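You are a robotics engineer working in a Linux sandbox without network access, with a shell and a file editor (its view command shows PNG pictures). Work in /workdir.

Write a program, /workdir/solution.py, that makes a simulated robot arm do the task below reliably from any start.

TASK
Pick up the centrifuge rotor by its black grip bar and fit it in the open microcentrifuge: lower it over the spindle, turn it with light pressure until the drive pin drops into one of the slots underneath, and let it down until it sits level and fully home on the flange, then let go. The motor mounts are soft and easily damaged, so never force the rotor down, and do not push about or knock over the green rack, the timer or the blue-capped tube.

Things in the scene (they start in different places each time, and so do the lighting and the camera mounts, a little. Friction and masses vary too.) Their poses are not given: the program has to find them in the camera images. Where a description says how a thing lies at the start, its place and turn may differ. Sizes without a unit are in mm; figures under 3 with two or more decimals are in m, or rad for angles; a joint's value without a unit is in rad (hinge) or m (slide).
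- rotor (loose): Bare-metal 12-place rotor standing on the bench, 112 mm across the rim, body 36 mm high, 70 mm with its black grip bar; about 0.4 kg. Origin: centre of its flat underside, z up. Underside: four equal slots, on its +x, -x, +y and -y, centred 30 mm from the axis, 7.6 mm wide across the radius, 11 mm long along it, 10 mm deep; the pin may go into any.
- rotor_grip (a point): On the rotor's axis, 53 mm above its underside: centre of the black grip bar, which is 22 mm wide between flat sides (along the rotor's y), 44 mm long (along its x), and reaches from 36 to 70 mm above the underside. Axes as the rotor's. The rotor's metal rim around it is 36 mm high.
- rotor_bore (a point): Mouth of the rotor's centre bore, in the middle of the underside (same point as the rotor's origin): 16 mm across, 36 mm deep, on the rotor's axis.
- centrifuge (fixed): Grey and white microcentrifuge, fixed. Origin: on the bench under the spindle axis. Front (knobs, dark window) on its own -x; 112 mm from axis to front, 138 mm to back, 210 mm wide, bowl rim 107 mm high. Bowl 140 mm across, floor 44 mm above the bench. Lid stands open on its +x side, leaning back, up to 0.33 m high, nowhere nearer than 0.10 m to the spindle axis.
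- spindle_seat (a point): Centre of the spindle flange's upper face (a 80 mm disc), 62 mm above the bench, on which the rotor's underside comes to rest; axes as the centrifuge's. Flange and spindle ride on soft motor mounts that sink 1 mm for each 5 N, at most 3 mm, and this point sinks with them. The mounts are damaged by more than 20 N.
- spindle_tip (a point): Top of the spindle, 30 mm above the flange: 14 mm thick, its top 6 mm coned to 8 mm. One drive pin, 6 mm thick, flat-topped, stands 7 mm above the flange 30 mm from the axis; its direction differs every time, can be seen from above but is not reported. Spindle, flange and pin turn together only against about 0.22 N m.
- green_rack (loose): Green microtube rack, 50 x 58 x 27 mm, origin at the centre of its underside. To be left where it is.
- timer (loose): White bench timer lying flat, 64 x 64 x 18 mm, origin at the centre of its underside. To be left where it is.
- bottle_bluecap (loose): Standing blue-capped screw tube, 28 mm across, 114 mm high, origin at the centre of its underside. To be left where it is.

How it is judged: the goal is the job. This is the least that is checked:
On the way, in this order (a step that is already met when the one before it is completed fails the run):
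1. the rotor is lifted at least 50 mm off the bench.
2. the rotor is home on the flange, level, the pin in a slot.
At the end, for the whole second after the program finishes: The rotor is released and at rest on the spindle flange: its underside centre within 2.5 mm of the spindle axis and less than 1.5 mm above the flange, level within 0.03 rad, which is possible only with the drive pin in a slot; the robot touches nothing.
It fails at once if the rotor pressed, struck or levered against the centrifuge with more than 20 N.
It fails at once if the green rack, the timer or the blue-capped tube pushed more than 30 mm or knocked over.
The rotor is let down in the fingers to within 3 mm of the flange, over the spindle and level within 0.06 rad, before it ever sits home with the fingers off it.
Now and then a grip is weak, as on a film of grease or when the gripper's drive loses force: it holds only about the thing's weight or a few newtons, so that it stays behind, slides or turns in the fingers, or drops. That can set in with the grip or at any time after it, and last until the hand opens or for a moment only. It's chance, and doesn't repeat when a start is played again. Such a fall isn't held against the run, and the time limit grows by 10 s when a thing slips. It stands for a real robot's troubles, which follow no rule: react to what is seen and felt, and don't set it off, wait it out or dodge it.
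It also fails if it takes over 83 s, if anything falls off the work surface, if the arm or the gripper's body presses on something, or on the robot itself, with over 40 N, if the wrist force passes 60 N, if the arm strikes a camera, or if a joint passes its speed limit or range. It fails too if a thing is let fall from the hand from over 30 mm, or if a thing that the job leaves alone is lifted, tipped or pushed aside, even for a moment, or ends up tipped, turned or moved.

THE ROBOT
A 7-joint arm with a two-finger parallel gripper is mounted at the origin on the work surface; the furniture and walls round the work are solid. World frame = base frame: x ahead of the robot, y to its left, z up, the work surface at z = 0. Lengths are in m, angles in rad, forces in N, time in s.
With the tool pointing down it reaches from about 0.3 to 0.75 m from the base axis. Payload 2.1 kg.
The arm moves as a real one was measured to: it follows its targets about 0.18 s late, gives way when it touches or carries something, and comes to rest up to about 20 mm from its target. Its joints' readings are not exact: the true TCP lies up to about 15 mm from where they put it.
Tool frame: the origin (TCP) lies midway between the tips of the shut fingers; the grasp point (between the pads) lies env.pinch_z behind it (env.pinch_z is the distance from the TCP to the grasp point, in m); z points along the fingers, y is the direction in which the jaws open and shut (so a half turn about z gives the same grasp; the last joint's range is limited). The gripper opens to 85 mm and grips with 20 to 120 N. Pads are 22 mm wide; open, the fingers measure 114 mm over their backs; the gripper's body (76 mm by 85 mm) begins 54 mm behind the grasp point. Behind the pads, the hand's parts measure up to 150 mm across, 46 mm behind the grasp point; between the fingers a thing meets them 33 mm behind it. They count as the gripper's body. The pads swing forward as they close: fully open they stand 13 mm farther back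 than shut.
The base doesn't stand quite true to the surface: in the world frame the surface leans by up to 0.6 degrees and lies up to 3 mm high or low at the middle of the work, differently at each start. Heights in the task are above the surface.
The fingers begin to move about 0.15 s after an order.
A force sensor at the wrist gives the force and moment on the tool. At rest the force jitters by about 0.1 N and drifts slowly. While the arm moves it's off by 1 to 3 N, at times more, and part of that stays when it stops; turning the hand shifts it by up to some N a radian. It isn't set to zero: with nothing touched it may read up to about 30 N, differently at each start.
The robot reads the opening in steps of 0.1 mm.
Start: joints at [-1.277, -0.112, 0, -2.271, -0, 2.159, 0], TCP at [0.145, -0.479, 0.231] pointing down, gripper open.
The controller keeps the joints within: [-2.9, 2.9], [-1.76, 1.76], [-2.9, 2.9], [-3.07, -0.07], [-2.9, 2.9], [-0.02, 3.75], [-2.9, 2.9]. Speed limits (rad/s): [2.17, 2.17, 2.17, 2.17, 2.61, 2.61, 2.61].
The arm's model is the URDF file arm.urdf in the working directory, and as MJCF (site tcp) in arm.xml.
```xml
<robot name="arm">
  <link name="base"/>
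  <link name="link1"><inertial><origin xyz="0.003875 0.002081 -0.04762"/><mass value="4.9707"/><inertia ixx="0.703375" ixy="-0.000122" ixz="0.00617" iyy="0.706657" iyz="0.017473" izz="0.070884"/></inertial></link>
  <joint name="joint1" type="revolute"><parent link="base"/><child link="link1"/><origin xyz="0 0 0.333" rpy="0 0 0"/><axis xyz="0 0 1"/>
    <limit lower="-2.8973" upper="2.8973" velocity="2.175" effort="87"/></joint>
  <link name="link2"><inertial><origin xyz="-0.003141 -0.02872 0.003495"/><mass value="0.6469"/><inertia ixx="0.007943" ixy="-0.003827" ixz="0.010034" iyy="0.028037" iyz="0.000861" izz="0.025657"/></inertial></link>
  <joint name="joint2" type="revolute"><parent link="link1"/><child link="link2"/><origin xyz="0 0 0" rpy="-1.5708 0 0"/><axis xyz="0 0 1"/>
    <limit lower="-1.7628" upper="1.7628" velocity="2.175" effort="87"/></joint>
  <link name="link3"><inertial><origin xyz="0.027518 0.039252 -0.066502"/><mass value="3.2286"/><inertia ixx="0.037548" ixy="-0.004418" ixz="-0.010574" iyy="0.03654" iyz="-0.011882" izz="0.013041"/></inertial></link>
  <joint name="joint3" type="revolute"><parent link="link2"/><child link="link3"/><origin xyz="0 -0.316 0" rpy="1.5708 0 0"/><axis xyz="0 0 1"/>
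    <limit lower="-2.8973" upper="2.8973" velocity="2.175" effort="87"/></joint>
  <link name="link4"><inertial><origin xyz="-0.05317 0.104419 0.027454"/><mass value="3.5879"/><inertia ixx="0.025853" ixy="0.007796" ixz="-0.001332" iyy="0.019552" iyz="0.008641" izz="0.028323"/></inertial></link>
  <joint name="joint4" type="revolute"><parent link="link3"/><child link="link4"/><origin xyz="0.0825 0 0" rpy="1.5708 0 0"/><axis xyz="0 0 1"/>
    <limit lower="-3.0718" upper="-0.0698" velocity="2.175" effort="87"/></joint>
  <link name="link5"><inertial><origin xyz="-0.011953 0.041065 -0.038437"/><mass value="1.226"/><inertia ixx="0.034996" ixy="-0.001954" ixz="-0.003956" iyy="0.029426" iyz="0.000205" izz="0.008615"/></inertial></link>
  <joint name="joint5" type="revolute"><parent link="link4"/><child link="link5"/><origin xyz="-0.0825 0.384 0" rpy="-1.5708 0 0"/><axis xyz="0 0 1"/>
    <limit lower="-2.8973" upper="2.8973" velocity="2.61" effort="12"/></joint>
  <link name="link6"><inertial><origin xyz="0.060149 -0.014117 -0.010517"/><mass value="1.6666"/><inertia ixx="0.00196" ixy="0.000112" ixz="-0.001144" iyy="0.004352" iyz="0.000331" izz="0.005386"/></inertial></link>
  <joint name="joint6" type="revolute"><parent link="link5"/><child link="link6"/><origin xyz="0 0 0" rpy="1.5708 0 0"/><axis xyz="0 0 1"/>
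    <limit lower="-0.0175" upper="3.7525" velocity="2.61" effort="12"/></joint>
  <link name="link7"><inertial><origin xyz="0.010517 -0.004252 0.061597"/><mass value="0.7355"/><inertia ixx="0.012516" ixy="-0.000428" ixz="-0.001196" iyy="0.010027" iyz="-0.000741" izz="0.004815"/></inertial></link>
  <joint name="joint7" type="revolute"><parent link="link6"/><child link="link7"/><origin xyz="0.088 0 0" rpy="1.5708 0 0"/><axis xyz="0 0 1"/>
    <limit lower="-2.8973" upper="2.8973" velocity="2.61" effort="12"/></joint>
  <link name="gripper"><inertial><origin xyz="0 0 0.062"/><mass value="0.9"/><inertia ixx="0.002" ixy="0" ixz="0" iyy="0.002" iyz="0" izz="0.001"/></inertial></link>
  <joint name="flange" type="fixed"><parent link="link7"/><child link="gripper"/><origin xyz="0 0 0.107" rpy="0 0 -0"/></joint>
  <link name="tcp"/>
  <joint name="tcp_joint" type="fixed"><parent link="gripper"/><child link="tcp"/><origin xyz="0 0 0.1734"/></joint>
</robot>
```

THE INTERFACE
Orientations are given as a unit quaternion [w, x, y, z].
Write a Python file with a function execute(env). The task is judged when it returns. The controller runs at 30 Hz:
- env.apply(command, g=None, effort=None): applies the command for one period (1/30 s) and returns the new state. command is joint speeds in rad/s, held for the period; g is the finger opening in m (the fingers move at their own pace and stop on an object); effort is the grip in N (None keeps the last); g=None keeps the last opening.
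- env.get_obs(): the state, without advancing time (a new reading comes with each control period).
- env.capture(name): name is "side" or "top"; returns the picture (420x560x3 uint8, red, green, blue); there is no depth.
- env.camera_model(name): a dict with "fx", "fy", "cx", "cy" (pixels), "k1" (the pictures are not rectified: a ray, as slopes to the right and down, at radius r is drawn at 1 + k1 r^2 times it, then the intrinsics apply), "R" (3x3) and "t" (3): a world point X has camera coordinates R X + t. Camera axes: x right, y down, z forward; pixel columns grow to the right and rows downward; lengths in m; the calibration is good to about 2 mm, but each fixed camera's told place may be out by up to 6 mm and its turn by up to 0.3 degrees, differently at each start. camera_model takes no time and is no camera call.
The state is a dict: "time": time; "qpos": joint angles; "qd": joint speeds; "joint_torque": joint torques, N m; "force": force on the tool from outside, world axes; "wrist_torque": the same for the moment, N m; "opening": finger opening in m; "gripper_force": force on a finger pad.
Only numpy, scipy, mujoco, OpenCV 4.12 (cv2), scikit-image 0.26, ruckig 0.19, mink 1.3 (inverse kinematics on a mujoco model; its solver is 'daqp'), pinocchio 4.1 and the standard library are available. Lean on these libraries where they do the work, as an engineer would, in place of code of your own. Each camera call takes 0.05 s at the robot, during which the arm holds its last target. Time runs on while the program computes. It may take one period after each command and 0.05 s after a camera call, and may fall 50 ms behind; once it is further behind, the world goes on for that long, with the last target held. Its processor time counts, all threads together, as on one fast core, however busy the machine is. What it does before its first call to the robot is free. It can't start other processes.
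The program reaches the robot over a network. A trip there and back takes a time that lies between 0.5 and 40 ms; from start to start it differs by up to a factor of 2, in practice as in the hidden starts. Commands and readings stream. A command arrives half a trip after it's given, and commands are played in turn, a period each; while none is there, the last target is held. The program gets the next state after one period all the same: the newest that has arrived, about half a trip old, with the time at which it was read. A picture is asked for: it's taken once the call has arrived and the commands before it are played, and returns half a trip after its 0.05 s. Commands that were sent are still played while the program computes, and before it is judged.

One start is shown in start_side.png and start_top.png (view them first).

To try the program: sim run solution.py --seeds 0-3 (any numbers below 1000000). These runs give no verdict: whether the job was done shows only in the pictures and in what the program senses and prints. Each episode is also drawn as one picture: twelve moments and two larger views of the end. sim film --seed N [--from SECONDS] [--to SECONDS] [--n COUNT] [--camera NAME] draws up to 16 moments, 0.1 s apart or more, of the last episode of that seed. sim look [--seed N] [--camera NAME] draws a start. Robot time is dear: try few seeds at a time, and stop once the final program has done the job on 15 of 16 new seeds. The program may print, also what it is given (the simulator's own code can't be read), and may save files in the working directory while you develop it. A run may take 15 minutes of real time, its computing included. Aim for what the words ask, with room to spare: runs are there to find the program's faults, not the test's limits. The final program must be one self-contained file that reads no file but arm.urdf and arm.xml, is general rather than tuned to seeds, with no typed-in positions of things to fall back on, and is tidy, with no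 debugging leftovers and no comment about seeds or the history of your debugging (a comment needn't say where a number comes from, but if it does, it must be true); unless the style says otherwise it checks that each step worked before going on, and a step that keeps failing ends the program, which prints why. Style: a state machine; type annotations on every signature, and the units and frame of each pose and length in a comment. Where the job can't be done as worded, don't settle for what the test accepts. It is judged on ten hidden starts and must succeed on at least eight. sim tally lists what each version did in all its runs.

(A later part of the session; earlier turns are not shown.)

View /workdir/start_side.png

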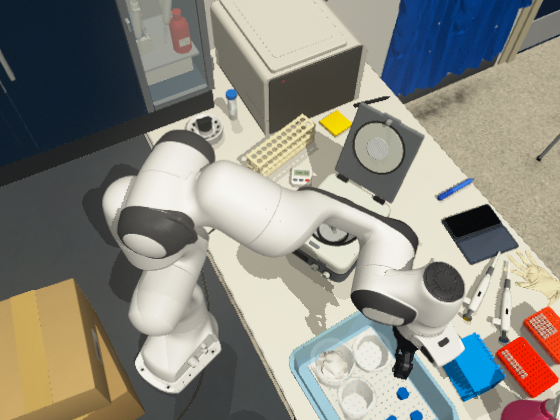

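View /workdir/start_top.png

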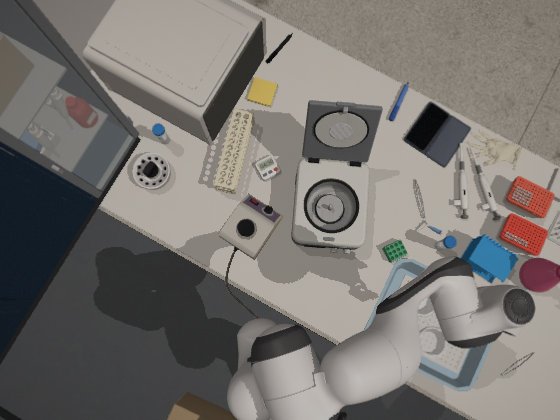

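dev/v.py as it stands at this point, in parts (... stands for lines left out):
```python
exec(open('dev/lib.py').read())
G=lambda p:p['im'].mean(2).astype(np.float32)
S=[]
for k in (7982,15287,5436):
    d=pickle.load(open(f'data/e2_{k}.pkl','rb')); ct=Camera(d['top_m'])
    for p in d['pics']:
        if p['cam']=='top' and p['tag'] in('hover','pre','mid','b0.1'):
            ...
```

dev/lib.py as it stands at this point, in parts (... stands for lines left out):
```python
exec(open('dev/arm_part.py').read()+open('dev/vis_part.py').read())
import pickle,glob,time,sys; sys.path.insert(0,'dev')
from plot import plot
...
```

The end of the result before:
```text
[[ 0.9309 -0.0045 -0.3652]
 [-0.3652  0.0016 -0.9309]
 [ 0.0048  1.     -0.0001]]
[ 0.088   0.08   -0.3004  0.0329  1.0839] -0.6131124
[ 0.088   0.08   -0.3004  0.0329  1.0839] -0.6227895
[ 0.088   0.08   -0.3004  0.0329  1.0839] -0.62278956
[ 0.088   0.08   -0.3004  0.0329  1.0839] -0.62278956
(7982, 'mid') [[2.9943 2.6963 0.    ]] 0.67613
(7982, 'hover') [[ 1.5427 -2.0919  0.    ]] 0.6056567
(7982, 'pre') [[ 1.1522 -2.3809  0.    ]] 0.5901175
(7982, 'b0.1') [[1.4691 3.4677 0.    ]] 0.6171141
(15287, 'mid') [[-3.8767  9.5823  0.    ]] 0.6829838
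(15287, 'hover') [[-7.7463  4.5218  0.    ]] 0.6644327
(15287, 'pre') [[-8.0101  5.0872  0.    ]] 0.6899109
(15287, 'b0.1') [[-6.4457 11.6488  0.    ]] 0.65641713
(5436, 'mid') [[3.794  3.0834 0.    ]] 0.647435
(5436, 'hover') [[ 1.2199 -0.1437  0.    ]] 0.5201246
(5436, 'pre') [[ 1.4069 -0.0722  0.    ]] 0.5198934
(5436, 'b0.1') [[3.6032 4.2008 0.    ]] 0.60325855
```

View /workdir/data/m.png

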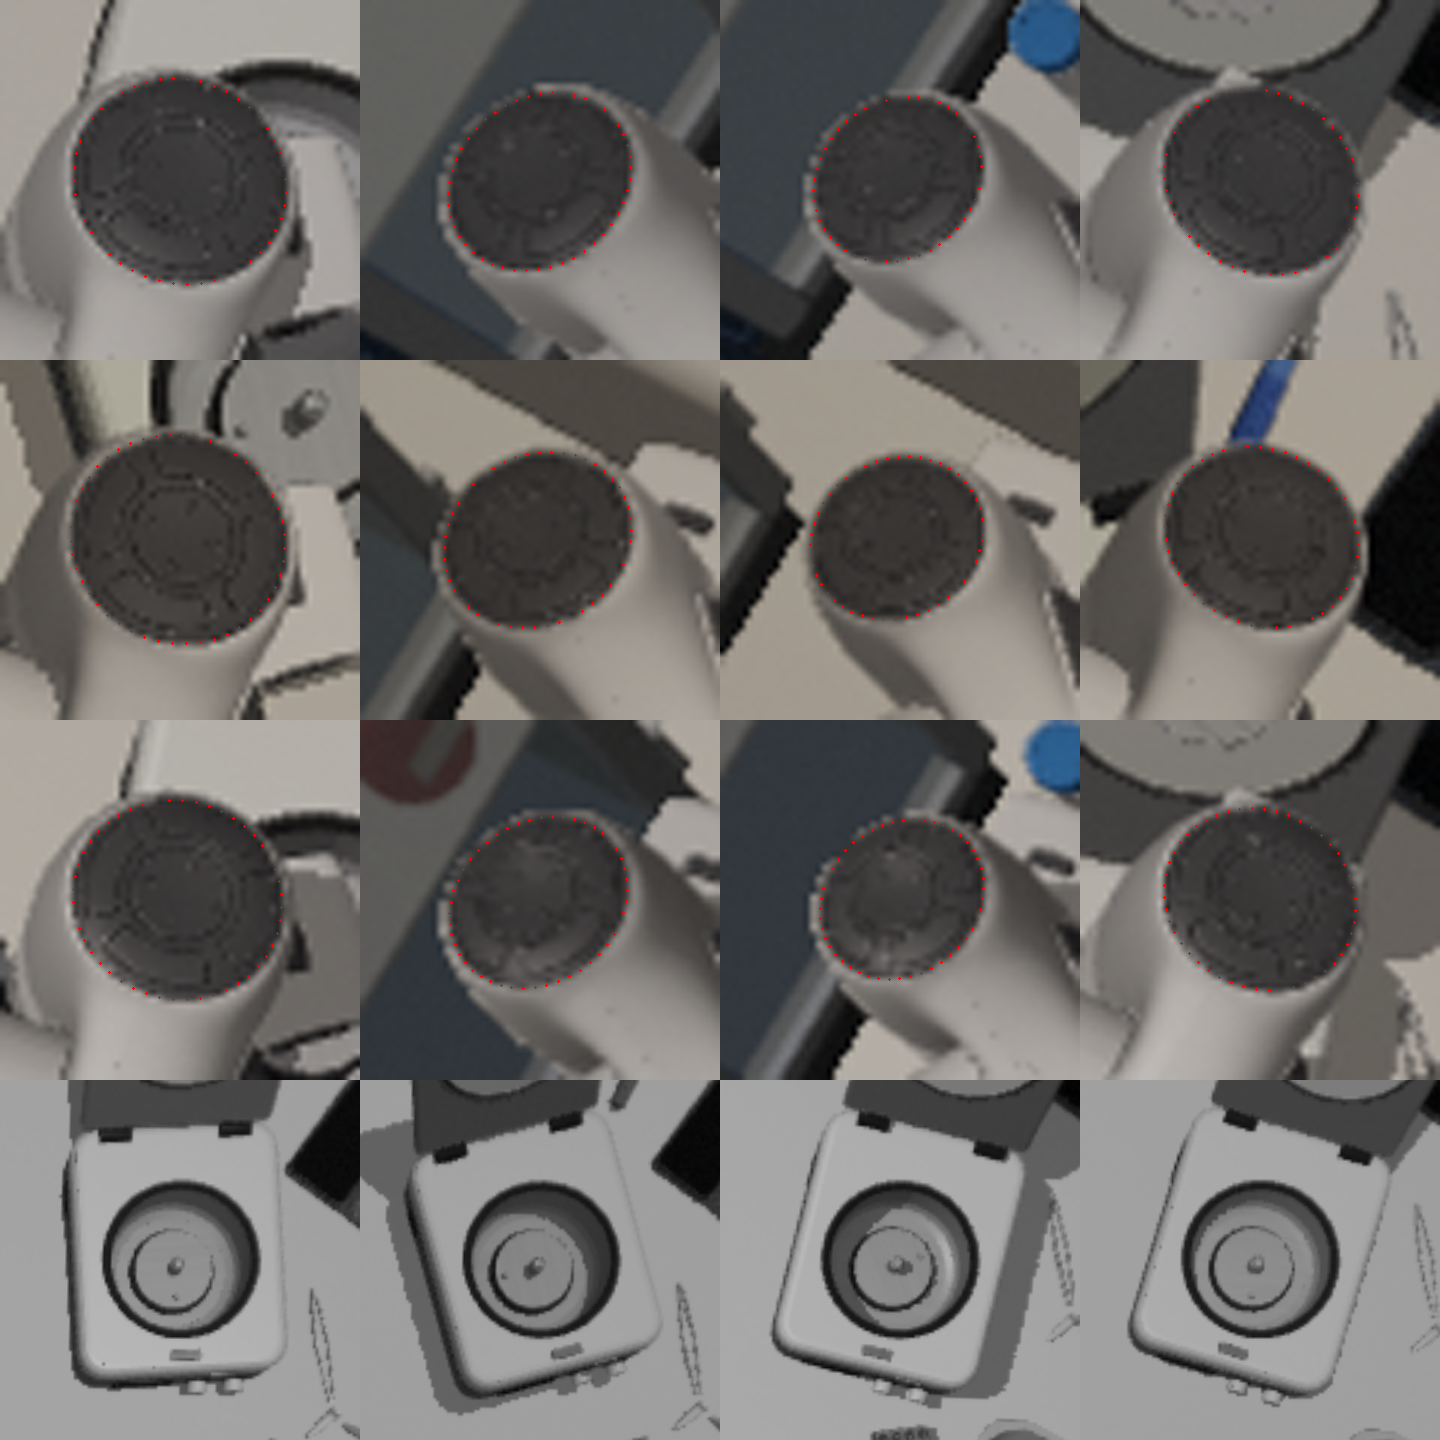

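```bash
cd /workdir; cat > solution.py <<'E'
"""Fit the rotor on the microcentrifuge's spindle.

The top camera finds the rotor (by its ring of tube holes), the bowl (by its dark gasket) and the
wrist (by its dark cap). The side camera then lines the carried rotor up with the bowl; both are in
one picture, so that the camera's and the arm's own errors cancel. The rest is done by feel.

Units: m, rad, N, N m and s; px in pictures.
Frames, all with z up:
  world  the robot's base frame. The arm and each camera place it a little differently, so comments
         say whose it is where that matters: world (arm), world (top) or world (side).
  hand   origin at the TCP, z against the fingers, jaws along y.
  rotor  origin at the centre of the underside, grip bar along x.
A pose is [x, y, z, tilt about x, tilt about y, yaw]: the yaw first, then the tilt (a rotation vector).
"""

from __future__ import annotations

from collections import Counter, deque
from enum import Enum, auto
from typing import Any, Callable

import cv2
import mink
import mujoco
import numpy as np
import ruckig
from scipy.ndimage import map_coordinates
from scipy.optimize import least_squares
from scipy.spatial.transform import Rotation

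Array = np.ndarray
Holes = dict[int, Array]  # number of a tube hole -> where it is in a picture, px

DT = 1 / 30  # s, control period
UP = np.array([0.0, 0.0, 1.0, 0.0, 0.0, 0.0])  # a pose step of 1 m along z
TURN = np.array([0.0, 0.0, 0.0, 0.0, 0.0, 1.0])  # a pose step of 1 rad of yaw

# Heights above the bench, m.
FLANGE_HEIGHT = 0.062
PIN_HEIGHT = 0.069
TIP_HEIGHT = 0.092
RIM_HEIGHT = 0.107
AIM_HEIGHT = 0.118  # rotor's underside for the last look before it goes into the bowl
CARRY_HEIGHT = 0.145  # rotor's underside in transit
TRAVEL_HEIGHT = 0.24  # empty hand in transit

# Sizes, m.
BAR_WIDTH = 0.022
BAR_TOP = 0.070  # z, rotor frame
HOLE_RADIUS = 0.0402  # of the ring of tube holes
HOLE_HEIGHT = 0.032  # z, rotor frame
GASKET_RADIUS = 0.0735  # middle of the dark ring round the bowl
GASKET_EDGE = 0.0783  # its outer radius
HINGES = np.array([[0.128, 0.06, RIM_HEIGHT], [0.128, -0.06, RIM_HEIGHT]])  # centrifuge frame
CAP_CENTRE = np.array([0.088, 0.075, 0.0])  # dark cap on top of the wrist, link6 frame
CAP_RADII = np.array([0.0358, 0.0, 0.033])  # along link6's x, y and z, before the slant
CAP_SLANT = -0.3  # rad about link6's z

# Gripping.
GRIP_FORCE = 80.0  # N
APPROACH_OPENING = 0.070  # m
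RELEASE_OPENING = 0.050  # m
TOUCH_HEIGHT = 0.030  # m, TCP in the rotor frame when the open fingers touch the rotor's dish
TOUCH_BACKOFF = 0.018  # m, clears the rotor's hub as the pads swing forward
MIN_WEIGHT = 2.3  # N, less than this and the rotor isn't hanging in the fingers

# Fitting.
PRESS_FORCE = 4.0  # N, about the rotor's own weight
PRESS_SPEED = 0.014  # m/s
FORCE_LIMIT = 12.0  # N, the rotor is backed off beyond this
TURN_SPEED = 0.16  # rad/s
SLOT_TORQUE = 0.17  # N m, more than the pin's rubbing and less than turns the spindle
FIRST_YAW = -1.35  # rad, world: the hand is edge-on to the side camera and hides few holes
SWEEP = 1.7  # rad, a little more than from slot to slot
PARK = np.array([0.14, 0.36, TRAVEL_HEIGHT, 0.0, 0.0, 0.3])  # hand pose, world: clear of both views

# The arm's impedance controller and friction, identified from its joint torques.
JOINT_STIFFNESS = np.array([40.0, 30.0, 50.0, 25.0, 35.0, 25.0, 10.0])  # N m/rad
JOINT_DAMPING = np.array([4.0, 6.0, 5.0, 5.0, 3.0, 2.0, 1.0])  # N m s/rad
FLANGE_STIFFNESS = np.array([400.0, 400.0, 400.0, 15.0, 15.0, 15.0])  # N/m, N m/rad
FLANGE_DAMPING = np.array([37.0, 37.0, 37.0, 2.0, 2.0, 2.0])  # N s/m, N m s/rad
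FRICTION = np.array([0.76, 1.17, 0.55, 1.0, 0.85, 0.57, 0.51])  # N m
TORQUE_OFFSET = np.array([-0.5, -1.47, -0.15, 1.15, 0.1, 0.0, 0.0])  # N m
MAX_JOINT_SPEED = 1.8  # rad/s


class Abort(Exception):
    """The job can't go on; the message says why."""


# ---------------------------------------------------------------------------------------- geometry

def rotation(pose: Array) -> Array:
    """Rotation matrix of a pose."""
    tilt = Rotation.from_rotvec([pose[3], pose[4], 0.0])
    return (tilt * Rotation.from_rotvec([0.0, 0.0, pose[5]])).as_matrix()


def place(pose: Array, points: Array) -> Array:
    """Points (m) of the frame that has this pose, in the frame the pose is given in."""
    return points @ rotation(pose).T + pose[:3]


def make_pose(position: Array, matrix: Array, near_yaw: float) -> Array:
    """Pose from a position (m) and a rotation matrix, with the yaw that is nearest to near_yaw."""
    axis = matrix[:, 2]
    tilt = np.array([-axis[1], axis[0]]) / np.sinc(np.arccos(min(axis[2], 1.0)) / np.pi)
    yaw = np.arctan2(matrix[1, 0] - matrix[0, 1], matrix[0, 0] + matrix[1, 1])
    return np.r_[position, tilt, near_yaw + wrap(yaw - near_yaw)]


def wrap(angle: float, period: float = 2 * np.pi) -> float:
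    """The angle (rad) brought within half a period of zero."""
    return (angle + period / 2) % period - period / 2


def circle(radius: float, z: float, count: int, phase: float = 0.0) -> Array:
    """Evenly spaced points (m) on a level circle about the z axis."""
    angles = phase + np.arange(count) * 2 * np.pi / count
    return np.c_[radius * np.cos(angles), radius * np.sin(angles), np.full(count, z)]


def shift_grid(reach: float, step: float) -> Array:
    """Level shifts (m) on a square grid, shaped (n, 1, 3) to be added to a set of points."""
    ticks = np.arange(-reach, reach + step / 2, step)
    return np.stack(np.meshgrid(ticks, ticks, [0.0]), axis=-1).reshape(-1, 1, 3)


HOLES = circle(HOLE_RADIUS, HOLE_HEIGHT, 12, np.pi / 12)  # m, rotor frame
WEBS = circle(HOLE_RADIUS, HOLE_HEIGHT, 12)  # m, rotor frame: the metal between the holes
BAR = np.array([[x, y, BAR_TOP - 0.002] for x in (-0.019, -0.014, 0.014, 0.019)
                for y in (-0.007, 0.0, 0.007)])  # m, rotor frame: the ends of the bar's top


# ------------------------------------------------------------------------------------------ vision

class Picture:
    """A grey picture with its camera's model. Points are in m, in the world as that camera has it."""

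    def __init__(self, image: Array, model: dict[str, Any]) -> None:
        self.R, self.t, self.k1 = np.array(model["R"]), np.array(model["t"]), model["k1"]
        self.focal = np.array([model["fx"], model["fy"]])  # px
        self.centre = np.array([model["cx"], model["cy"]])  # px
        self.eye = -self.R.T @ self.t  # m, world
        self.grey = image.mean(axis=2).astype(np.float32)
        self.thin = cv2.GaussianBlur(self.darkness(7), (0, 0), 0.8)  # dark spots and lines

    def darkness(self, size: int) -> Array:
        """How much darker (0 to 1) than their surroundings things narrower than size (px) are."""
        kernel = cv2.getStructuringElement(cv2.MORPH_ELLIPSE, (size, size))
        around = cv2.morphologyEx(self.grey, cv2.MORPH_CLOSE, kernel)
        return (around - self.grey) / (around + 5)

    def project(self, points: Array) -> Array:
        """Pixels at which the points are drawn."""
        local = points @ self.R.T + self.t
        slopes = local[..., :2] / local[..., 2:]
        return slopes * (1 + self.k1 * (slopes**2).sum(-1, keepdims=True)) * self.focal + self.centre

    def sample(self, layer: Array, points: Array) -> Array:
        """Values of a layer of the picture at the points."""
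        return map_coordinates(layer, np.moveaxis(self.project(points)[..., ::-1], -1, 0), order=1)

    def slide(self, point: Array, z: float) -> Array:
        """The point at height z (m) on the line of sight through the given one."""
        return self.eye + (point - self.eye) * (z - self.eye[2]) / (point[2] - self.eye[2])


PLAN_STEP = 0.002  # m


def plan_grid(z: float) -> Array:
    """Points (m, world) at height z that cover the arm's reach ahead of the base."""
    xs, ys = np.arange(0.1, 0.85, PLAN_STEP), np.arange(-0.65, 0.65, PLAN_STEP)
    return np.stack(np.meshgrid(xs, ys, [z], indexing="ij"), axis=-1)[:, :, 0]


def ring_mean(plan: Array, inner: float, outer: float) -> Array:
    """Mean of a plan view over a ring (radii in m) about each of its points."""
    half = round(outer / PLAN_STEP)
    radius = np.hypot(*np.mgrid[-half:half + 1, -half:half + 1]) * PLAN_STEP
    kernel = ((radius >= inner) & (radius <= outer)).astype(np.float32)
    return cv2.filter2D(plan, -1, kernel / kernel.sum())


def find_bowl(picture: Picture) -> Array | None:
    """The point (m, world) on the bench under the spindle, from the outer edge of the gasket."""
    grid = plan_grid(RIM_HEIGHT)
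    plan = picture.sample(picture.thin, grid)
    score = ring_mean(plan, GASKET_RADIUS - 0.002, GASKET_RADIUS + 0.002) - ring_mean(plan, 0.086, 0.09)
    centre = grid.reshape(-1, 3)[score.argmax()]
    rays, radii = circle(1.0, 0.0, 72), np.arange(0.070, 0.0861, 0.0005)
    for _ in range(2):
        edge = []
        for ray, profile in zip(rays, picture.sample(picture.grey, centre + rays[:, None] * radii[:, None])):
            darkest, deck = profile[:16].argmin(), profile[-6:]
            if profile[darkest] < 0.5 * deck.mean() and np.ptp(deck) < 0.15 * deck.mean():
                half = (profile[darkest] + deck.mean()) / 2
                i = darkest + (profile[darkest:] > half).argmax()
                edge.append(ray[:2] * np.interp(half, profile[i - 1:i + 1], radii[i - 1:i + 1]))
        if len(edge) < 30:
            return None
        fit = least_squares(lambda c: np.linalg.norm(edge - c[:2], axis=1) - c[2], [0.0, 0.0, GASKET_EDGE],
                            loss="soft_l1", f_scale=3e-4)
        centre = centre + np.r_[fit.x[:2], 0.0]
    return np.r_[centre[:2], 0.0] if abs(fit.x[2] - GASKET_EDGE) < 0.003 else None


def find_lid_yaw(picture: Picture, bowl: Array) -> float:
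    """Direction (rad, world) from the bowl (m, world) to the lid, from the lid's two black hinges."""
    yaws = np.arange(-np.pi, np.pi, 0.03)
    deck = HINGES * [0.8, 1.0, 1.0]
    points = np.array([place(np.r_[bowl, 0.0, 0.0, yaw], np.r_[HINGES, deck]) for yaw in yaws])
    grey = picture.sample(picture.grey, points)
    return yaws[(grey[:, 2:].min(axis=1) - grey[:, :2].max(axis=1)).argmax()]


def find_cap_shift(picture: Picture, link_position: Array, link_rotation: Array) -> Array | None:
    """Level shift (m) from link6's place in world (arm) to where the picture shows it."""
    slant = link_rotation @ Rotation.from_rotvec([0.0, 0.0, CAP_SLANT]).as_matrix()
    rays = circle(1.0, 0.0, 48)[:, [0, 2, 1]]
    shifts = shift_grid(0.028, 0.001)
    centres = link_position + link_rotation @ CAP_CENTRE + shifts
    inside, outside = (picture.sample(picture.grey, centres + (rays * (CAP_RADII + margin)) @ slant.T)
                       for margin in (-0.002, 0.002))
    score = np.clip(np.log((outside + 5) / (inside + 5)), 0.0, 0.7).mean(axis=1)
    return shifts[score.argmax(), 0] if score.max() > 0.3 else None


def match_holes(picture: Picture, pose: Array, shifts: Array) -> tuple[float, Array]:
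    """Score and pose of the best match to the ring of holes among shifts of a rotor pose (world)."""
    holes, webs = (picture.sample(picture.thin, place(pose, ring) + shifts) for ring in (HOLES, WEBS))
    score = (holes - webs).clip(-0.1, 0.3).mean(axis=1)
    return score.max(), pose + np.r_[shifts[score.argmax(), 0], 0.0, 0.0, 0.0]


def see_holes(picture: Picture, pose: Array) -> Holes:
    """Centres of the holes that are in plain view, for a rotor pose (world) good to a pixel or two."""
    rows, columns = np.mgrid[-4:5, -4:5]
    radius = np.hypot(rows, columns)
    found = {}
    for number, pixel in enumerate(picture.project(place(pose, HOLES))):
        for _ in range(3):
            patch = cv2.getRectSubPix(picture.grey, (9, 9), tuple(pixel))
            around = patch[(radius > 2.8) & (radius < 3.7)]
            metal = np.percentile(around, 30)
            weight = np.clip(0.85 - patch / (metal + 1), 0.0, None) * (radius < 2.9)
            if weight.sum() < 0.8:
                break
            pixel = pixel + np.array([(weight * columns).sum(), (weight * rows).sum()]) / weight.sum()
        else:
            if around.min() > 0.6 * metal and weight.max() > 0.3:
                found[number] = pixel
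    return found


def fit_holes(sights: list[tuple[Picture, Holes]], guess: Array, spread: Array) -> tuple[Array, float]:
    """Rotor pose (world) that fits the holes seen, and the typical misfit (px).

    The pose departs from the guess by pose steps, the rows of spread, each a standard deviation.
    """
    def misfit(pose: Array) -> Array:
        points = place(pose, HOLES)
        return np.concatenate([picture.project(points[list(holes)]) - list(holes.values())
                               for picture, holes in sights])

    noise = 0.2  # px
    fit = least_squares(lambda x: np.r_[misfit(guess + x @ spread).ravel() / noise, x],
                        np.zeros(len(spread)), loss="soft_l1", max_nfev=25)
    pose = guess + fit.x @ spread
    return pose, np.median(np.linalg.norm(misfit(pose), axis=1))


def rotor_candidates(picture: Picture) -> list[Array]:
    """Likeliest places (m, world) of the rotor's middle: a black lump amid small dark spots."""
    ring = np.uint8(np.abs(np.hypot(*np.mgrid[-4:5, -4:5]) - 3.3) < 0.5)
    spots = np.clip(1 - (picture.grey + 5) / (cv2.erode(picture.grey, ring) + 5), 0.0, None)
    grid = plan_grid(HOLE_HEIGHT)
    score = (ring_mean(picture.sample(spots, grid), 0.028, 0.050)
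             * ring_mean(picture.sample(picture.darkness(31), grid), 0.0, 0.018) ** 2)
    candidates = []
    for _ in range(3):
        candidates.append(grid.reshape(-1, 3)[score.argmax()])
        score[np.linalg.norm(grid - candidates[-1], axis=-1) < 0.04] = 0.0
    return candidates


def find_rotor(top: Picture, standing: bool) -> Array | None:
    """Rotor pose (world (top)), standing on the bench or else at any height and leaning."""
    heights, tilts = [0.0], [np.zeros(2)]
    spread = np.diag([0.05, 0.05, 1e-6, 1e-6, 1e-6, 0.3])
    if not standing:
        heights += [0.08]
        tilts += [t[:2] for lean, count in ((0.25, 6), (0.5, 12), (0.7, 18)) for t in circle(lean, 0.0, count)]
        spread = np.diag([0.05, 0.05, 0.06, 0.3, 0.3, 0.3])
    shifts = shift_grid(0.015, 0.0025)

    for middle in rotor_candidates(top):
        guesses = [np.r_[top.slide(middle, z + HOLE_HEIGHT), tilt, yaw]
                   for z in heights for tilt in tilts for yaw in np.arange(4) * np.pi / 24]
        for guess in guesses:
            guess[:3] -= rotation(guess)[:, 2] * HOLE_HEIGHT
        _, pose = max((match_holes(top, guess, shifts) for guess in guesses), key=lambda match: match[0])
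        readings = []
        for reading in (pose,) if standing else (pose, mirror(top, pose)):
            for _ in range(2):
                holes = see_holes(top, reading)
                if len(holes) < 7:
                    break
                reading, misfit = fit_holes([(top, holes)], reading, spread)
            else:
                if misfit < 0.5:
                    readings += [reading + TURN * k * np.pi / 6 for k in range(6)]
        if readings:
            return min(readings, key=lambda option: top.sample(top.grey, place(option, BAR)).mean())
    return None


def mirror(picture: Picture, pose: Array) -> Array:
    """The other rotor pose (world) whose ring of holes looks the same in the picture."""
    middle = place(pose, HOLES).mean(axis=0)
    sight = (middle - picture.eye) / np.linalg.norm(middle - picture.eye)
    matrix = (np.eye(3) - 2 * np.outer(sight, sight)) @ rotation(pose) @ np.diag([1.0, 1.0, -1.0])
    return make_pose(middle - matrix[:, 2] * HOLE_HEIGHT, matrix, pose[5])


def find_held_rotor(side: Picture, guess: Array) -> tuple[Array, float] | None:
    """Pose (world (side)) of the rotor if it is at the guess's height and lean, and how far (rad)
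    it seems to have swung beyond that about the jaws' axis."""
    _, pose = match_holes(side, guess, shift_grid(0.04, 0.002))
    jaws = rotation(pose)[:, 1]
    level = np.diag([0.05, 0.05, 1e-6, 1e-6, 1e-6, 0.03])
    swinging = np.vstack([level, 0.2 * np.r_[0.0, 0.0, 0.0, jaws[:2], 0.0]])
    swung = pose
    for _ in range(2):
        holes = see_holes(side, swung)
        if len(holes) < 4:
            return None
        swung, misfit = fit_holes([(side, holes)], pose, swinging)
    if misfit > 0.6:
        return None
    return fit_holes([(side, holes)], pose, level)[0], (swung - pose)[3:5] @ jaws[:2]


def height_on_axis(picture: Picture, pose: Array, bowl: Array) -> tuple[float, float]:
    """Height (m) of the rotor's underside if it is on the spindle, and how far (m) its line of
    sight misses the spindle's axis. Pose and bowl are in the world as the picture's camera has it."""
    middle = place(pose, HOLES).mean(axis=0)
    slope = (picture.slide(middle, middle[2] + 1.0) - middle)[:2]
    rise = slope @ (bowl - middle)[:2] / (slope @ slope)
    return middle[2] + rise - HOLE_HEIGHT, np.linalg.norm((middle - bowl)[:2] + rise * slope)


# --------------------------------------------------------------------------------------------- arm

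class Arm:
    """Pose control of the hand, or of the rotor in it, with the arm's friction and lag made up for.

    ref and pose are the wanted and the measured pose of the steered frame, in world (arm).
    """

    def __init__(self, env: Any) -> None:
        self.env = env
        self.model = mujoco.MjModel.from_xml_path("arm.xml")
        self.data = mujoco.MjData(self.model)
        self.config = mink.Configuration(self.model)
        self.hand_task = mink.FrameTask("tcp", "site", position_cost=1.0, orientation_cost=0.5)
        self.elbow_task = mink.PostureTask(self.model, cost=0.1 * np.eye(7)[2])
        self.elbow_task.set_target(np.zeros(7))
        self.flip = np.diag([1.0, -1.0, -1.0])  # between the tool's axes and the hand's
        self.steered = np.zeros(6)  # pose of the steered frame in the hand frame
        self.load = 0.0  # N, weight carried
        self.bias = np.zeros((3, 6))  # wrist reading with nothing touched: [1, cos yaw, sin yaw] @ bias
        self.integral = np.zeros(7)  # N m
        self.read(env.get_obs())
        self.ref = self.pose.copy()
        self.target = self.obs["qpos"].copy()  # rad, the controller's joint target
        self.config.update(self.target)
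        self.past = deque([self.config.q] * 2, maxlen=2)  # rad, joint angles wanted in the last periods

    def read(self, obs: dict[str, Any]) -> None:
        """Take in a state: the pose, and the force and the moment about the steered frame's origin."""
        self.obs = obs
        q = self.data.qpos[:] = obs["qpos"]
        mujoco.mj_kinematics(self.model, self.data)
        tcp = self.data.site("tcp")
        hand = tcp.xmat.reshape(3, 3) @ self.flip
        self.pose = make_pose(tcp.xpos + hand @ self.steered[:3], hand @ rotation(self.steered),
                              q[0] + q[2] - q[6])
        self.reading = np.r_[obs["force"], obs["wrist_torque"]]
        wrench = self.reading - self.yaw_terms() @ self.bias
        self.force = wrench[:3]  # N, world
        self.moment = wrench[3:] - np.cross(self.pose[:3] - self.data.body("gripper").xpos, self.force)

    def yaw_terms(self) -> Array:
        """The terms on which the wrist sensor's bias depends."""
        return np.array([1.0, np.cos(self.pose[5]), np.sin(self.pose[5])])

    def steer(self, frame: Array) -> None:
        """From now on steer the frame with this pose in the hand frame. The hand stays where it is."""
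        hand = rotation(self.ref) @ rotation(self.steered).T
        position = self.ref[:3] + hand @ (frame[:3] - self.steered[:3])
        self.ref = make_pose(position, hand @ rotation(frame), self.ref[5])
        self.steered = frame.copy()
        self.read(self.obs)

    def step(self, pose: Array, opening: float | None = None) -> None:
        """Steer for one period to a pose (world (arm)), the fingers to an opening (m)."""
        self.ref = pose.copy()
        hand = rotation(pose) @ rotation(self.steered).T
        self.hand_task.set_target(mink.SE3.from_rotation_and_translation(
            mink.SO3.from_matrix(hand @ self.flip), pose[:3] - hand @ self.steered[:3]))
        for _ in range(2):
            velocity = mink.solve_ik(self.config, [self.hand_task, self.elbow_task], DT, "daqp", damping=1e-6)
            self.config.integrate_inplace(velocity, DT)
        q = self.config.q
        speed = (q - self.past[1]) / DT
        acceleration = (q - 2 * self.past[1] + self.past[0]) / DT**2
        error = self.past[0] - self.obs["qpos"]  # the reading answers the command before last
        self.past.append(q)

        jacobian, inertial = np.zeros((6, 7)), np.zeros(7)
        mujoco.mj_jacBody(self.model, self.config.data, jacobian[:3], jacobian[3:], self.model.body("gripper").id)
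        mujoco.mj_makeM(self.model, self.config.data)
        mujoco.mj_mulM(self.model, self.config.data, inertial, np.clip(acceleration, -4.0, 4.0))
        stiffness = np.diag(JOINT_STIFFNESS) + jacobian.T @ (FLANGE_STIFFNESS[:, None] * jacobian)
        damping = np.diag(JOINT_DAMPING) + jacobian.T @ (FLANGE_DAMPING[:, None] * jacobian)
        self.integral += 2.0 * DT * np.diag(stiffness) * np.clip(dead_band(error, 1e-4), -0.003, 0.003)
        self.integral = np.clip(self.integral, -FRICTION, FRICTION)
        friction = 0.95 * FRICTION * np.clip(error / 0.002 + speed / 0.01, -1.0, 1.0)
        torque = (0.7 * inertial + damping @ speed + friction + TORQUE_OFFSET + self.integral
                  + jacobian[2] * self.load)

        command = (q + np.linalg.solve(stiffness, torque) - self.target) / DT
        command = np.clip(command, -MAX_JOINT_SPEED, MAX_JOINT_SPEED)
        self.target += command * DT
        self.read(self.env.apply(command, opening, GRIP_FORCE))
        if np.linalg.norm((self.ref - self.pose)[:3]) > 0.03 + 0.12 * np.linalg.norm(jacobian[:3] @ speed):
            raise Abort("the arm is blocked or can't reach")

    def move(self, goal: Array, speed: float = 0.4, via: Array | None = None) -> None:
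        """Move to a pose (world (arm)) at up to speed (m/s), curving towards via (m) if it's given."""
        start, change = self.ref.copy(), goal - self.ref
        bow = np.zeros(6) if via is None else np.r_[2 * via - start[:3] - goal[:3], 0.0, 0.0, 0.0]
        swing = wrap(np.arctan2(goal[1], goal[0]) - np.arctan2(start[1], start[0]))
        length = np.linalg.norm(change[:3]) + 0.5 * np.linalg.norm(bow) + 1e-4  # m
        angle = max(abs(swing) / 0.75, abs(change[5] - swing), 2 * np.linalg.norm(change[3:5])) + 1e-4  # rad
        limits = ruckig.InputParameter(1)
        limits.target_position = [1.0]
        limits.max_velocity = [min(speed / length, 1.4 / angle)]
        limits.max_acceleration = [min(0.7 / length, 3.0 / angle)]
        limits.max_jerk = [min(4.0 / length, 15.0 / angle)]
        progress = ruckig.Trajectory(1)
        ruckig.Ruckig(1).calculate(limits, progress)
        for time in np.arange(DT, progress.duration + DT, DT):
            s = progress.at_time(min(time, progress.duration))[0][0]
            self.step(start + s * change + s * (1 - s) * bow)

    def rest(self, duration: float) -> Array:
        """Hold still for a time (s); returns the mean wrist reading of its second half."""
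        readings = []
        for _ in range(round(duration / DT)):
            self.step(self.ref)
            readings.append(self.reading)
        return np.mean(readings[len(readings) // 2:], axis=0)

    def tare(self, duration: float = 0.5) -> None:
        """Hold still for a time (s) and take what the wrist then reads for zero."""
        self.bias[0] += self.rest(duration) - self.yaw_terms() @ self.bias
        self.read(self.obs)

    def learn_bias(self, yaws: Array) -> None:
        """Turn the free hand to each yaw (rad, world) to learn how that shifts the wrist's reading."""
        terms, readings = [], []
        for yaw in yaws:
            self.move(np.r_[self.ref[:5], yaw])
            readings.append(self.rest(0.7))
            terms.append(self.yaw_terms())
        self.bias = np.linalg.lstsq(terms, readings, rcond=None)[0]

    def comply(self, climb: float, turn: float = 0.0, opening: float | None = None) -> None:
        """Climb (m/s) and turn (rad/s) for one period while giving way to sideways force."""
        give = np.clip(0.002 * dead_band(self.force[:2], 1.0), -0.01, 0.01)  # m/s
        self.step(self.ref + DT * np.r_[give, climb, 0.0, 0.0, turn], opening)

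    def press(self, turn: float) -> None:
        """Sink for one period, the slower the nearer the load is to PRESS_FORCE, turning (rad/s)."""
        self.comply(PRESS_SPEED * np.clip(self.force[2] / PRESS_FORCE - 1, -1.0, 1.0), turn)

    def open_to(self, opening: float, speed: float = 0.06) -> None:
        """Move the fingers to an opening (m) at a speed (m/s), giving way to sideways force."""
        start = self.obs["opening"]
        for order in np.linspace(start, opening, int(abs(opening - start) / speed / DT) + 2):
            self.comply(0.0, opening=order)


def dead_band(value: Array | float, width: float) -> Array:
    """The part of a value that lies beyond plus or minus width."""
    return value - np.clip(value, -width, width)


# --------------------------------------------------------------------------------------------- job

class State(Enum):
    SURVEY = auto()
    APPROACH = auto()
    GRASP = auto()
    LIFT = auto()
    SET_DOWN = auto()
    CARRY = auto()
    AIM = auto()
    LOWER = auto()
    TURN = auto()
    BACK_OFF = auto()
    RELEASE = auto()
    INSPECT = auto()
    DONE = auto()


MAX_VISITS = {State.AIM: 7, State.LOWER: 14, State.TURN: 6}  # any other state: 5


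class Job:
    """The state machine. Each state's method does one step, checks it and names the next state."""

    def __init__(self, env: Any) -> None:
        self.env = env
        self.arm = Arm(env)
        self.bowl_top = np.zeros(3)  # m, world (top): on the bench under the spindle
        self.bowl_side: Array | None = None  # the same in world (side)
        self.lid_yaw = 0.0  # rad, world: from the spindle to the lid
        self.rotor = np.zeros(6)  # pose where it was last seen lying, world (top)
        self.grasp = np.zeros(6)  # the same in world (arm), with the yaw at which it's gripped
        self.top_shift = np.zeros(3)  # m, from world (arm) to world (top)
        self.bench: float | None = None  # m, world (arm): height of the bench, as felt
        self.slot_felt = False  # the pin has been felt to enter a slot
        self.let_down = False  # the rotor has been let down on the flange in the fingers

    def run(self) -> None:
        """Step through the states until the job is done or a step has failed too often."""
        steps: dict[State, Callable[[], State]] = {
            State.SURVEY: self.survey, State.APPROACH: self.approach, State.GRASP: self.grip,
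            State.LIFT: self.lift, State.SET_DOWN: self.set_down, State.CARRY: self.carry,
            State.AIM: self.aim, State.LOWER: self.lower, State.TURN: self.turn,
            State.BACK_OFF: self.back_off, State.RELEASE: self.release, State.INSPECT: self.inspect}
        visits: Counter[State] = Counter()
        state = State.SURVEY
        while state is not State.DONE:
            visits[state] += 1
            if visits[state] > MAX_VISITS.get(state, 5):
                raise Abort(f"{state.name} has been tried {visits[state] - 1} times")
            self.say(state.name)
            state = steps[state]()

    def say(self, message: str) -> None:
        """Print a message with the time."""
        print(f"{self.arm.obs['time']:5.1f} s  {message}")

    def look(self, camera: str) -> Picture:
        """Take a picture, and with it a fresh state of the arm."""
        image = self.env.capture(camera)
        self.arm.read(self.env.get_obs())
        return Picture(image, self.env.camera_model(camera))

    def holding(self) -> bool:
        """Whether the bar is between the pads."""
        return abs(self.arm.obs["opening"] - BAR_WIDTH) < 0.006

    def grip_firm(self) -> bool:
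        """Whether the pads press on the bar as ordered."""
        return self.holding() and self.arm.obs["gripper_force"] > 0.5 * GRIP_FORCE

    def lost(self) -> State:
        """Note that the rotor has left the fingers; it has to be looked for."""
        self.say("the rotor has slipped out of the fingers")
        self.let_go()
        return State.INSPECT

    def let_go(self) -> None:
        """Open the fingers and draw the hand back along them."""
        arm = self.arm
        arm.steer(np.zeros(6))
        arm.ref, arm.load = arm.pose.copy(), 0.0
        for opening in np.linspace(arm.obs["opening"], RELEASE_OPENING, 15):
            arm.step(arm.ref, opening)
        arm.rest(0.3)
        if arm.obs["opening"] < RELEASE_OPENING - 0.01:
            raise Abort("the fingers don't open")
        arm.move(np.r_[place(arm.ref, 0.045 * UP[:3]), arm.ref[3:]], 0.08)

    def travel(self, goal: Array) -> None:
        """Move the empty hand to a pose (world (arm)), over the clutter and clear of the base."""
        arm = self.arm
        if arm.ref[2] < TRAVEL_HEIGHT - 0.02:
            arm.move(np.r_[arm.ref[:2], TRAVEL_HEIGHT, 0.0, 0.0, arm.ref[5]])
        middle = (arm.ref + goal)[:3] / 2
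        outwards = 2 * max(0.35 / np.linalg.norm(middle[:2]) - 1, 0.0) * np.r_[middle[:2], 0.0]
        arm.move(goal, via=middle + outwards)

    def see_held(self) -> tuple[Array, float] | None:
        """Pose of the held rotor in world (side), taking its height from the arm, and its swing (rad)."""
        shift = np.r_[self.top_shift + self.bowl_side - self.bowl_top, 0.0, 0.0, 0.0]
        self.side = self.look("side")
        return find_held_rotor(self.side, self.arm.pose + shift - UP * self.bench)

    def survey(self) -> State:
        """Find the centrifuge and the rotor, and get to know the wrist sensor."""
        top = self.look("top")
        bowl, rotor = find_bowl(top), find_rotor(top, standing=True)
        if bowl is None or rotor is None:
            self.say(f"can't see the {'centrifuge' if bowl is None else 'rotor'}")
            self.travel(PARK)
            return State.SURVEY
        self.bowl_top, self.lid_yaw, self.rotor = bowl, find_lid_yaw(top, bowl), rotor
        self.arm.learn_bias(FIRST_YAW + np.linspace(0.0, SWEEP, 3))
        return State.APPROACH

    def approach(self) -> State:
        """Bring the open hand over the grip bar, correcting for where the top camera sees the wrist."""
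        arm = self.arm
        if not 0.28 < np.linalg.norm(self.rotor[:2]) < 0.78:
            raise Abort("the rotor is out of reach")
        # Of the two yaws that fit the bar, this keeps the last joint near the middle of its range.
        easy_yaw = np.arctan2(self.rotor[1], self.rotor[0]) - 0.9
        self.grasp = np.r_[self.rotor[:5], easy_yaw + wrap(self.rotor[5] - easy_yaw, np.pi)]
        hover = np.r_[place(self.grasp, 0.13 * UP[:3]), self.grasp[3:]]
        arm.step(arm.ref, APPROACH_OPENING)
        self.travel(np.r_[hover[:2], max(hover[2], 0.2), hover[3:]])
        arm.rest(0.3)

        if self.bowl_side is None:
            self.bowl_side = find_bowl(self.look("side"))
            if self.bowl_side is None or np.linalg.norm(self.bowl_side - self.bowl_top) > 0.04:
                raise Abort("the side camera doesn't show the bowl")
        top, wrist = self.look("top"), arm.data.body("link6")
        shift = find_cap_shift(top, wrist.xpos, wrist.xmat.reshape(3, 3))
        if shift is None:
            self.say("can't see the wrist; going by the joint readings")
        else:
            self.top_shift = shift
        self.grasp[:3] -= self.top_shift
        arm.move(np.r_[place(self.grasp, 0.105 * UP[:3]), self.grasp[3:]])
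        return State.GRASP

    def grip(self) -> State:
        """Feel for the rotor's dish with the open fingers, back off and close on the bar."""
        arm = self.arm
        axis = np.r_[rotation(self.grasp)[:, 2], 0.0, 0.0, 0.0]
        arm.step(arm.ref, APPROACH_OPENING)
        arm.tare()
        while arm.force @ axis[:3] < 2.0:
            gap = (arm.ref - self.grasp) @ axis - TOUCH_HEIGHT  # m
            if gap < -0.035:
                self.say("the fingers found no rotor")
                self.let_go()
                return State.INSPECT
            arm.step(arm.ref - axis * DT * np.interp(gap, [0.015, 0.03], [0.015, 0.04]))
        touch = (arm.pose - self.grasp) @ axis - TOUCH_HEIGHT  # m, above where it was expected
        arm.move(self.grasp + axis * (touch + TOUCH_HEIGHT + TOUCH_BACKOFF), 0.08)
        arm.tare(0.4)
        arm.open_to(BAR_WIDTH - 0.004)
        arm.step(arm.ref, 0.0)
        arm.rest(0.4)
        if not self.holding():
            self.say(f"the fingers closed to {1000 * arm.obs['opening']:.0f} mm, which isn't the bar")
            arm.open_to(APPROACH_OPENING)
            self.let_go()
            return State.INSPECT
        if self.bench is None:
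            self.bench = touch
        arm.steer(-UP * (TOUCH_HEIGHT + TOUCH_BACKOFF))
        self.grasp = arm.pose.copy()
        self.slot_felt = False
        return State.LIFT if self.grip_firm() else State.SET_DOWN

    def lift(self) -> State:
        """Ease the rotor off its support, weigh it, and raise it to carrying height."""
        arm = self.arm
        on_spindle = np.linalg.norm((self.rotor[:3] - self.bowl_top)[:2]) < 0.03
        while arm.ref[2] < self.grasp[2] + (0.04 if on_spindle else 0.012):
            arm.load = min(arm.load + 0.5, 3.7)
            arm.comply(0.03)
            if not self.grip_firm() or arm.force[2] < -FORCE_LIMIT:
                return State.SET_DOWN
        weight = (arm.yaw_terms() @ arm.bias - arm.rest(0.4))[2]
        self.say(f"weight {weight:.1f} N")
        if weight < MIN_WEIGHT or not self.grip_firm():
            return State.SET_DOWN
        arm.load = weight
        arm.move(np.r_[arm.ref[:2], max(CARRY_HEIGHT + self.bench, arm.ref[2] + 0.02), 0.0, 0.0, arm.ref[5]])
        if not self.holding():
            return self.lost()
        return State.CARRY if self.grip_firm() else State.SET_DOWN

    def set_down(self) -> State:
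        """Put a poorly held rotor back where it was picked up, to grip it afresh."""
        arm = self.arm
        self.say("the grip is poor")
        if arm.ref[2] > self.grasp[2] + 0.06:
            arm.move(self.grasp + UP * 0.045, 0.25)
            arm.rest(0.2)
        while self.holding() and arm.ref[2] > self.grasp[2] and arm.force[2] < 2.0:
            arm.comply(-0.02)
        if not self.holding():
            return self.lost()
        arm.steer(np.zeros(6))
        arm.load = 0.0
        arm.open_to(APPROACH_OPENING, 0.1)
        arm.move(np.r_[place(self.grasp, 0.06 * UP[:3]), self.grasp[3:]], 0.08)
        return State.GRASP

    def carry(self) -> State:
        """Carry the rotor over the bowl, coming in from the side away from the lid."""
        arm = self.arm
        goal = np.r_[self.bowl_top - self.top_shift + UP[:3] * (CARRY_HEIGHT + self.bench), 0.0, 0.0, FIRST_YAW]
        lid = np.array([np.cos(self.lid_yaw), np.sin(self.lid_yaw), 0.0])
        way = 0.4 * (arm.ref - goal)[:3]
        arm.move(goal, via=goal[:3] + way - lid * max(way @ lid + 0.15 * np.linalg.norm(way), 0.0))
        return State.AIM

    def aim(self) -> State:
        """Level the rotor and centre it over the spindle, as the side camera sees the two."""
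        arm = self.arm
        for _ in range(5):
            arm.rest(0.35)
            if not self.holding():
                return self.lost()
            seen = self.see_held()
            if seen is None:
                self.say("can't make out the rotor in the hand")
                arm.move(arm.ref + TURN * 0.25)
                continue
            pose, swing = seen
            miss = (pose[:3] - self.bowl_side)[:2]
            self.say(f"off the spindle by {np.round(1000 * miss, 1)} mm, swung {swing:.3f} rad")
            if abs(swing) > 0.07:
                arm.steer(self.swung(swing))
                arm.move(np.r_[arm.ref[:3], 0.0, 0.0, arm.ref[5]])
                continue
            low = arm.ref[2] - self.bench < AIM_HEIGHT + 0.001
            height = min(arm.ref[2], AIM_HEIGHT + self.bench)
            arm.move(np.r_[arm.pose[:2] - miss, height, 0.0, 0.0, arm.ref[5]], 0.04)
            if low and np.linalg.norm(miss) < 0.004:
                arm.tare(0.4)
                return State.LOWER
        return State.AIM

    def swung(self, swing: float) -> Array:
        """Pose of the rotor in the hand frame after a swing (rad) about the jaws' axis."""
        frame = self.arm.steered + np.r_[0.0, 0.0, 0.0, 0.0, swing, 0.0]
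        frame[:3] += HOLE_HEIGHT * (rotation(self.arm.steered) - rotation(frame))[:, 2]
        return frame

    def lower(self) -> State:
        """Let the rotor down until it rests on something, and see what that is."""
        arm = self.arm
        heights: deque[float] = deque(maxlen=12)  # m, world (arm), while the rotor bears on something
        for _ in range(round(10.0 / DT)):
            arm.press(turn=np.clip(dead_band(arm.moment[2], 0.05), -0.1, 0.1))
            if not self.holding():
                return self.lost()
            if np.linalg.norm(arm.force) > FORCE_LIMIT or arm.pose[2] - self.bench < FLANGE_HEIGHT - 0.02:
                return State.BACK_OFF
            if arm.force[2] > 0.6 * PRESS_FORCE:
                heights.append(arm.pose[2])
            if len(heights) == heights.maxlen and np.ptp(heights) < 0.0005:
                break
        seen = self.see_held()
        if seen is None:
            return State.BACK_OFF
        height, _ = height_on_axis(self.side, seen[0], self.bowl_side)
        self.say(f"rests at {1000 * height:.1f} mm (by the arm {1000 * (arm.pose[2] - self.bench):.1f}), swung {seen[1]:.3f}")
        if height > (TIP_HEIGHT + PIN_HEIGHT) / 2:
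            # The bore has missed. The spindle's tip gives the true height, which the aim depends on.
            arm.steer(arm.steered + UP * (TIP_HEIGHT + self.bench - arm.pose[2]))
            arm.ref = arm.pose.copy()
            arm.move(arm.ref + UP * 0.007, 0.04)
            return State.AIM
        if self.slot_felt and height < (PIN_HEIGHT + FLANGE_HEIGHT) / 2:
            return State.RELEASE
        return State.TURN

    def turn(self) -> State:
        """Turn the rotor on the pin until it sinks or the pin bears on the side of a slot."""
        arm = self.arm
        level, last_yaw = arm.pose[2], min(arm.ref[5] + SWEEP, FIRST_YAW + 2 * SWEEP)
        self.slot_felt = False
        for _ in range(round(1.6 * SWEEP / TURN_SPEED / DT)):
            # The load falls when the pin meets a slot, and the turn waits for the rotor to sink.
            arm.press(turn=TURN_SPEED if arm.force[2] > 0.5 * PRESS_FORCE else 0.0)
            if not self.holding():
                return self.lost()
            if arm.pose[2] < level - 0.003 or arm.moment[2] < -SLOT_TORQUE:
                self.slot_felt = True
                return State.LOWER
            if np.linalg.norm(arm.force) > FORCE_LIMIT or arm.ref[5] > last_yaw:
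                break
        self.say("found no slot")
        return State.BACK_OFF

    def back_off(self) -> State:
        """Draw the rotor off the spindle to aim again."""
        arm = self.arm
        while arm.ref[2] - self.bench < AIM_HEIGHT:
            arm.comply(0.025, turn=np.clip(dead_band(arm.moment[2], 0.05), -0.1, 0.1))
            if arm.force[2] < -FORCE_LIMIT:
                raise Abort("the rotor is jammed on the spindle")
        arm.move(np.r_[arm.ref[:2], AIM_HEIGHT + self.bench, 0.0, 0.0, FIRST_YAW])
        self.slot_felt = False
        return State.AIM

    def release(self) -> State:
        """Let go of the seated rotor."""
        self.let_down = True
        self.let_go()
        return State.INSPECT

    def inspect(self) -> State:
        """With the arm out of the way, see whether the rotor is home or has to be picked up again."""
        self.travel(PARK)
        self.arm.rest(0.2)
        top, side = self.look("top"), self.look("side")
        pose = find_rotor(top, standing=False)
        if pose is None:
            self.say("can't see the rotor upright anywhere")
            return State.INSPECT
        self.rotor = self.with_side_view(top, side, pose)
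        miss, lean = np.linalg.norm((self.rotor[:3] - self.bowl_top)[:2]), np.linalg.norm(self.rotor[3:5])
        self.say(f"rotor {1000 * miss:.1f} mm from the spindle, {1000 * self.rotor[2]:.1f} mm high, leaning {lean:.3f} rad")
        if self.let_down and miss < 0.004 and self.rotor[2] < FLANGE_HEIGHT + 0.0035 and lean < 0.06:
            return State.DONE
        return State.APPROACH

    def with_side_view(self, top: Picture, side: Picture, pose: Array) -> Array:
        """The rotor's pose (world (top)) made surer by the side picture, if that shows it."""
        side.t = side.t + side.R @ (self.bowl_side - self.bowl_top)  # now in world (top)
        middle = place(pose, HOLES).mean(axis=0)
        along = np.array([[top.slide(middle, middle[2] + rise) - middle] for rise in np.arange(-0.03, 0.03, 0.002)])
        shifts = (along + shift_grid(0.004, 0.002)[:, 0]).reshape(-1, 1, 3)
        holes = see_holes(side, match_holes(side, pose, shifts)[1])
        if len(holes) < 5:
            return pose
        fitted, misfit = fit_holes([(top, see_holes(top, pose)), (side, holes)], pose,
                                   np.diag([0.05, 0.05, 0.05, 0.3, 0.3, 0.3]))
        return fitted if misfit < 1.0 else pose


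def execute(env: Any) -> None:
    """Pick up the rotor, fit it on the spindle and let go."""
    job = Job(env)
    try:
        job.run()
        job.say("done: the rotor is home on the flange")
    except Abort as reason:
        job.say(f"stopped: {reason}")
E
cat > dev/wrap.py <<'E'

_exec=execute
def execute(env):
    env=Rec(env); job=Job(env); env.arm=job.arm; say=job.say; ext=[]
    def s(m):
        if m.isupper(): env.mark(m)
        say(m)
    job.say=s; ap=env.apply
    def apply(*a):
        o=ap(*a); A=job.arm; env.log[-1].update(pose=A.pose.copy(),F=A.force.copy(),M=A.moment.copy()); return o
    env.apply=apply
    if 'HOOK' in globals(): HOOK(job,env)
    try: job.run(); say('done')
    except Abort as r: say(f'stopped: {r}')
    finally:
        print('top_shift',job.top_shift.round(4),'bench',job.bench,'lid',job.lid_yaw,'bowl',job.bowl_top.round(4),job.bowl_side)
        env.save('r',bowl_top=job.bowl_top,bowl_side=job.bowl_side,bench=job.bench)
E
cat > dev/go.sh <<'E'
#!/bin/bash
cd /workdir; cat solution.py dev/rec.py $2 dev/wrap.py > dev/logged.py; sim run dev/logged.py --seeds $1 | tee -a data/all.log
E
chmod +x dev/go.sh
cat > dev/lib.py <<'E'
import pickle,glob,time,sys; sys.path[:0]=['dev','.']
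from solution import *
from plot import plot
np.set_printoptions(precision=4,suppress=True,linewidth=160)
def load(k): return pickle.load(open(k if isinstance(k,str) else f'data/r_{k}.pkl','rb'))
def pic(d,p): return Picture(p['im'],d[p['cam']+'_m'])
def crop(im,u,n=40,s=5):
    c=cv2.getRectSubPix(im,(2*n,2*n),(int(u[0])+.5,int(u[1])+.5))[...,::-1]; return cv2.resize(c,None,fx=s,fy=s,interpolation=cv2.INTER_CUBIC)
def logplot(d,fn,t0=0,t1=999):
    L=[l for l in d['log'] if t0<=l['time']<=t1]; g=lambda k:np.array([l[k] for l in L]); t=g('time'); x=g('pose'); r=g('ref'); e=x-np.vstack([r[:1],r[:1],r[:-2]])
    plot(t,[('z',np.c_[x[:,2],r[:,2]]*1e3),('xy',(x[:,:2]-x[-1,:2])*1e3),('err',np.clip(e[:,:3]*1e3,-10,10)),('yaw',x[:,5]),('tilt',x[:,3:5]),('F',np.clip(g('F'),-15,15)),('Mz',np.clip(g('M')[:,2],-.4,.4)),('open,gf',np.c_[g('opening')*1e3,g('gripper_force')])],fn,H=190,marks=d['marks'])
E
cat > dev/v.py <<'E'
exec(open('dev/lib.py').read())
for f in sorted(glob.glob("data/p0_*")):
    d=load(f); P=Picture(d['top'],d['top_m']); t=time.time(); b=find_bowl(P); print(b,find_lid_yaw(P,b),find_rotor(P,True),time.time()-t); t=time.time(); print('   ',find_rotor(P,False),time.time()-t)
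exec(open('dev/arm_part.py').read().replace('class Arm','class Arm0')); A=Arm0()
for k in(7982,15287):
    d=load(f'data/e2_{k}.pkl')
    for p in d['pics']:
        if p['cam']=='side' and p['tag'] in('b-90','b-0.8','b0.1','touch'):
            A.obs=p['obs']; x=A.measure(); x[2]-=d['zg']; t=time.time(); print(p['tag'],find_held_rotor(pic(d,p),x),time.time()-t)
E
python3 dev/v.py
```

```text
[ 0.5368 -0.2923  0.    ] -0.021592653589813438 [ 0.4623  0.3458  0.      0.     -0.      0.4047] 0.2353208065032959
    [ 0.4615  0.3441  0.0064 -0.0079 -0.0119  0.4024] 0.26933717727661133
[ 0.5264 -0.2703  0.    ] 0.218407346410185 [0.5461 0.2587 0.     0.     0.     0.3694] 0.1630265712738037
    [0.5448 0.2585 0.0034 0.01   0.0193 0.3723] 0.25910210609436035
[ 0.4457 -0.2659  0.    ] -0.3215926535898115 [ 0.503   0.3338  0.     -0.     -0.      0.3727] 0.1747443675994873
    [ 0.5032  0.3321  0.0048 -0.0197 -0.0358  0.3661] 0.27611494064331055
[ 0.4547 -0.2617  0.    ] -0.3215926535898115 [ 0.474   0.3508  0.      0.     -0.      1.8842] 0.17322993278503418
    [ 0.4727  0.349   0.0086  0.0066 -0.0048  1.884 ] 0.2754075527191162
b-90 (array([ 0.442 , -0.2535,  0.1361, -0.0004, -0.0009, -1.5425]), np.float64(0.027946878749473148)) 0.03778982162475586
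b-0.8 (array([ 0.443 , -0.2521,  0.1359, -0.0005, -0.001 , -0.7675]), np.float64(0.049130542699136935)) 0.0401608943939209
b0.1 (array([ 0.4431, -0.2517,  0.1356, -0.0003, -0.0007,  0.1271]), np.float64(0.006283805979018672)) 0.0282590389251709
touch (array([ 0.4437, -0.2519,  0.0872, -0.0021, -0.0038,  0.1162]), np.float64(0.021814465982861516)) 0.030338525772094727
b-90 (array([ 0.517 , -0.2787,  0.1354,  0.0002,  0.0003, -1.5616]), np.float64(-0.0030556764686961854)) 0.034383296966552734
b-0.8 (array([ 0.5243, -0.2757,  0.1354,  0.0002,  0.0003, -0.7806]), np.float64(0.0005578667057619247)) 0.03377199172973633
b0.1 (array([ 0.5274, -0.267 ,  0.1351,  0.0003,  0.0005,  0.117 ]), np.float64(0.060810689316349)) 0.026049137115478516
touch (array([ 0.5287, -0.2689,  0.0923, -0.0027, -0.0042,  0.1131]), np.float64(0.07044669468675181)) 0.02597522735595703
```

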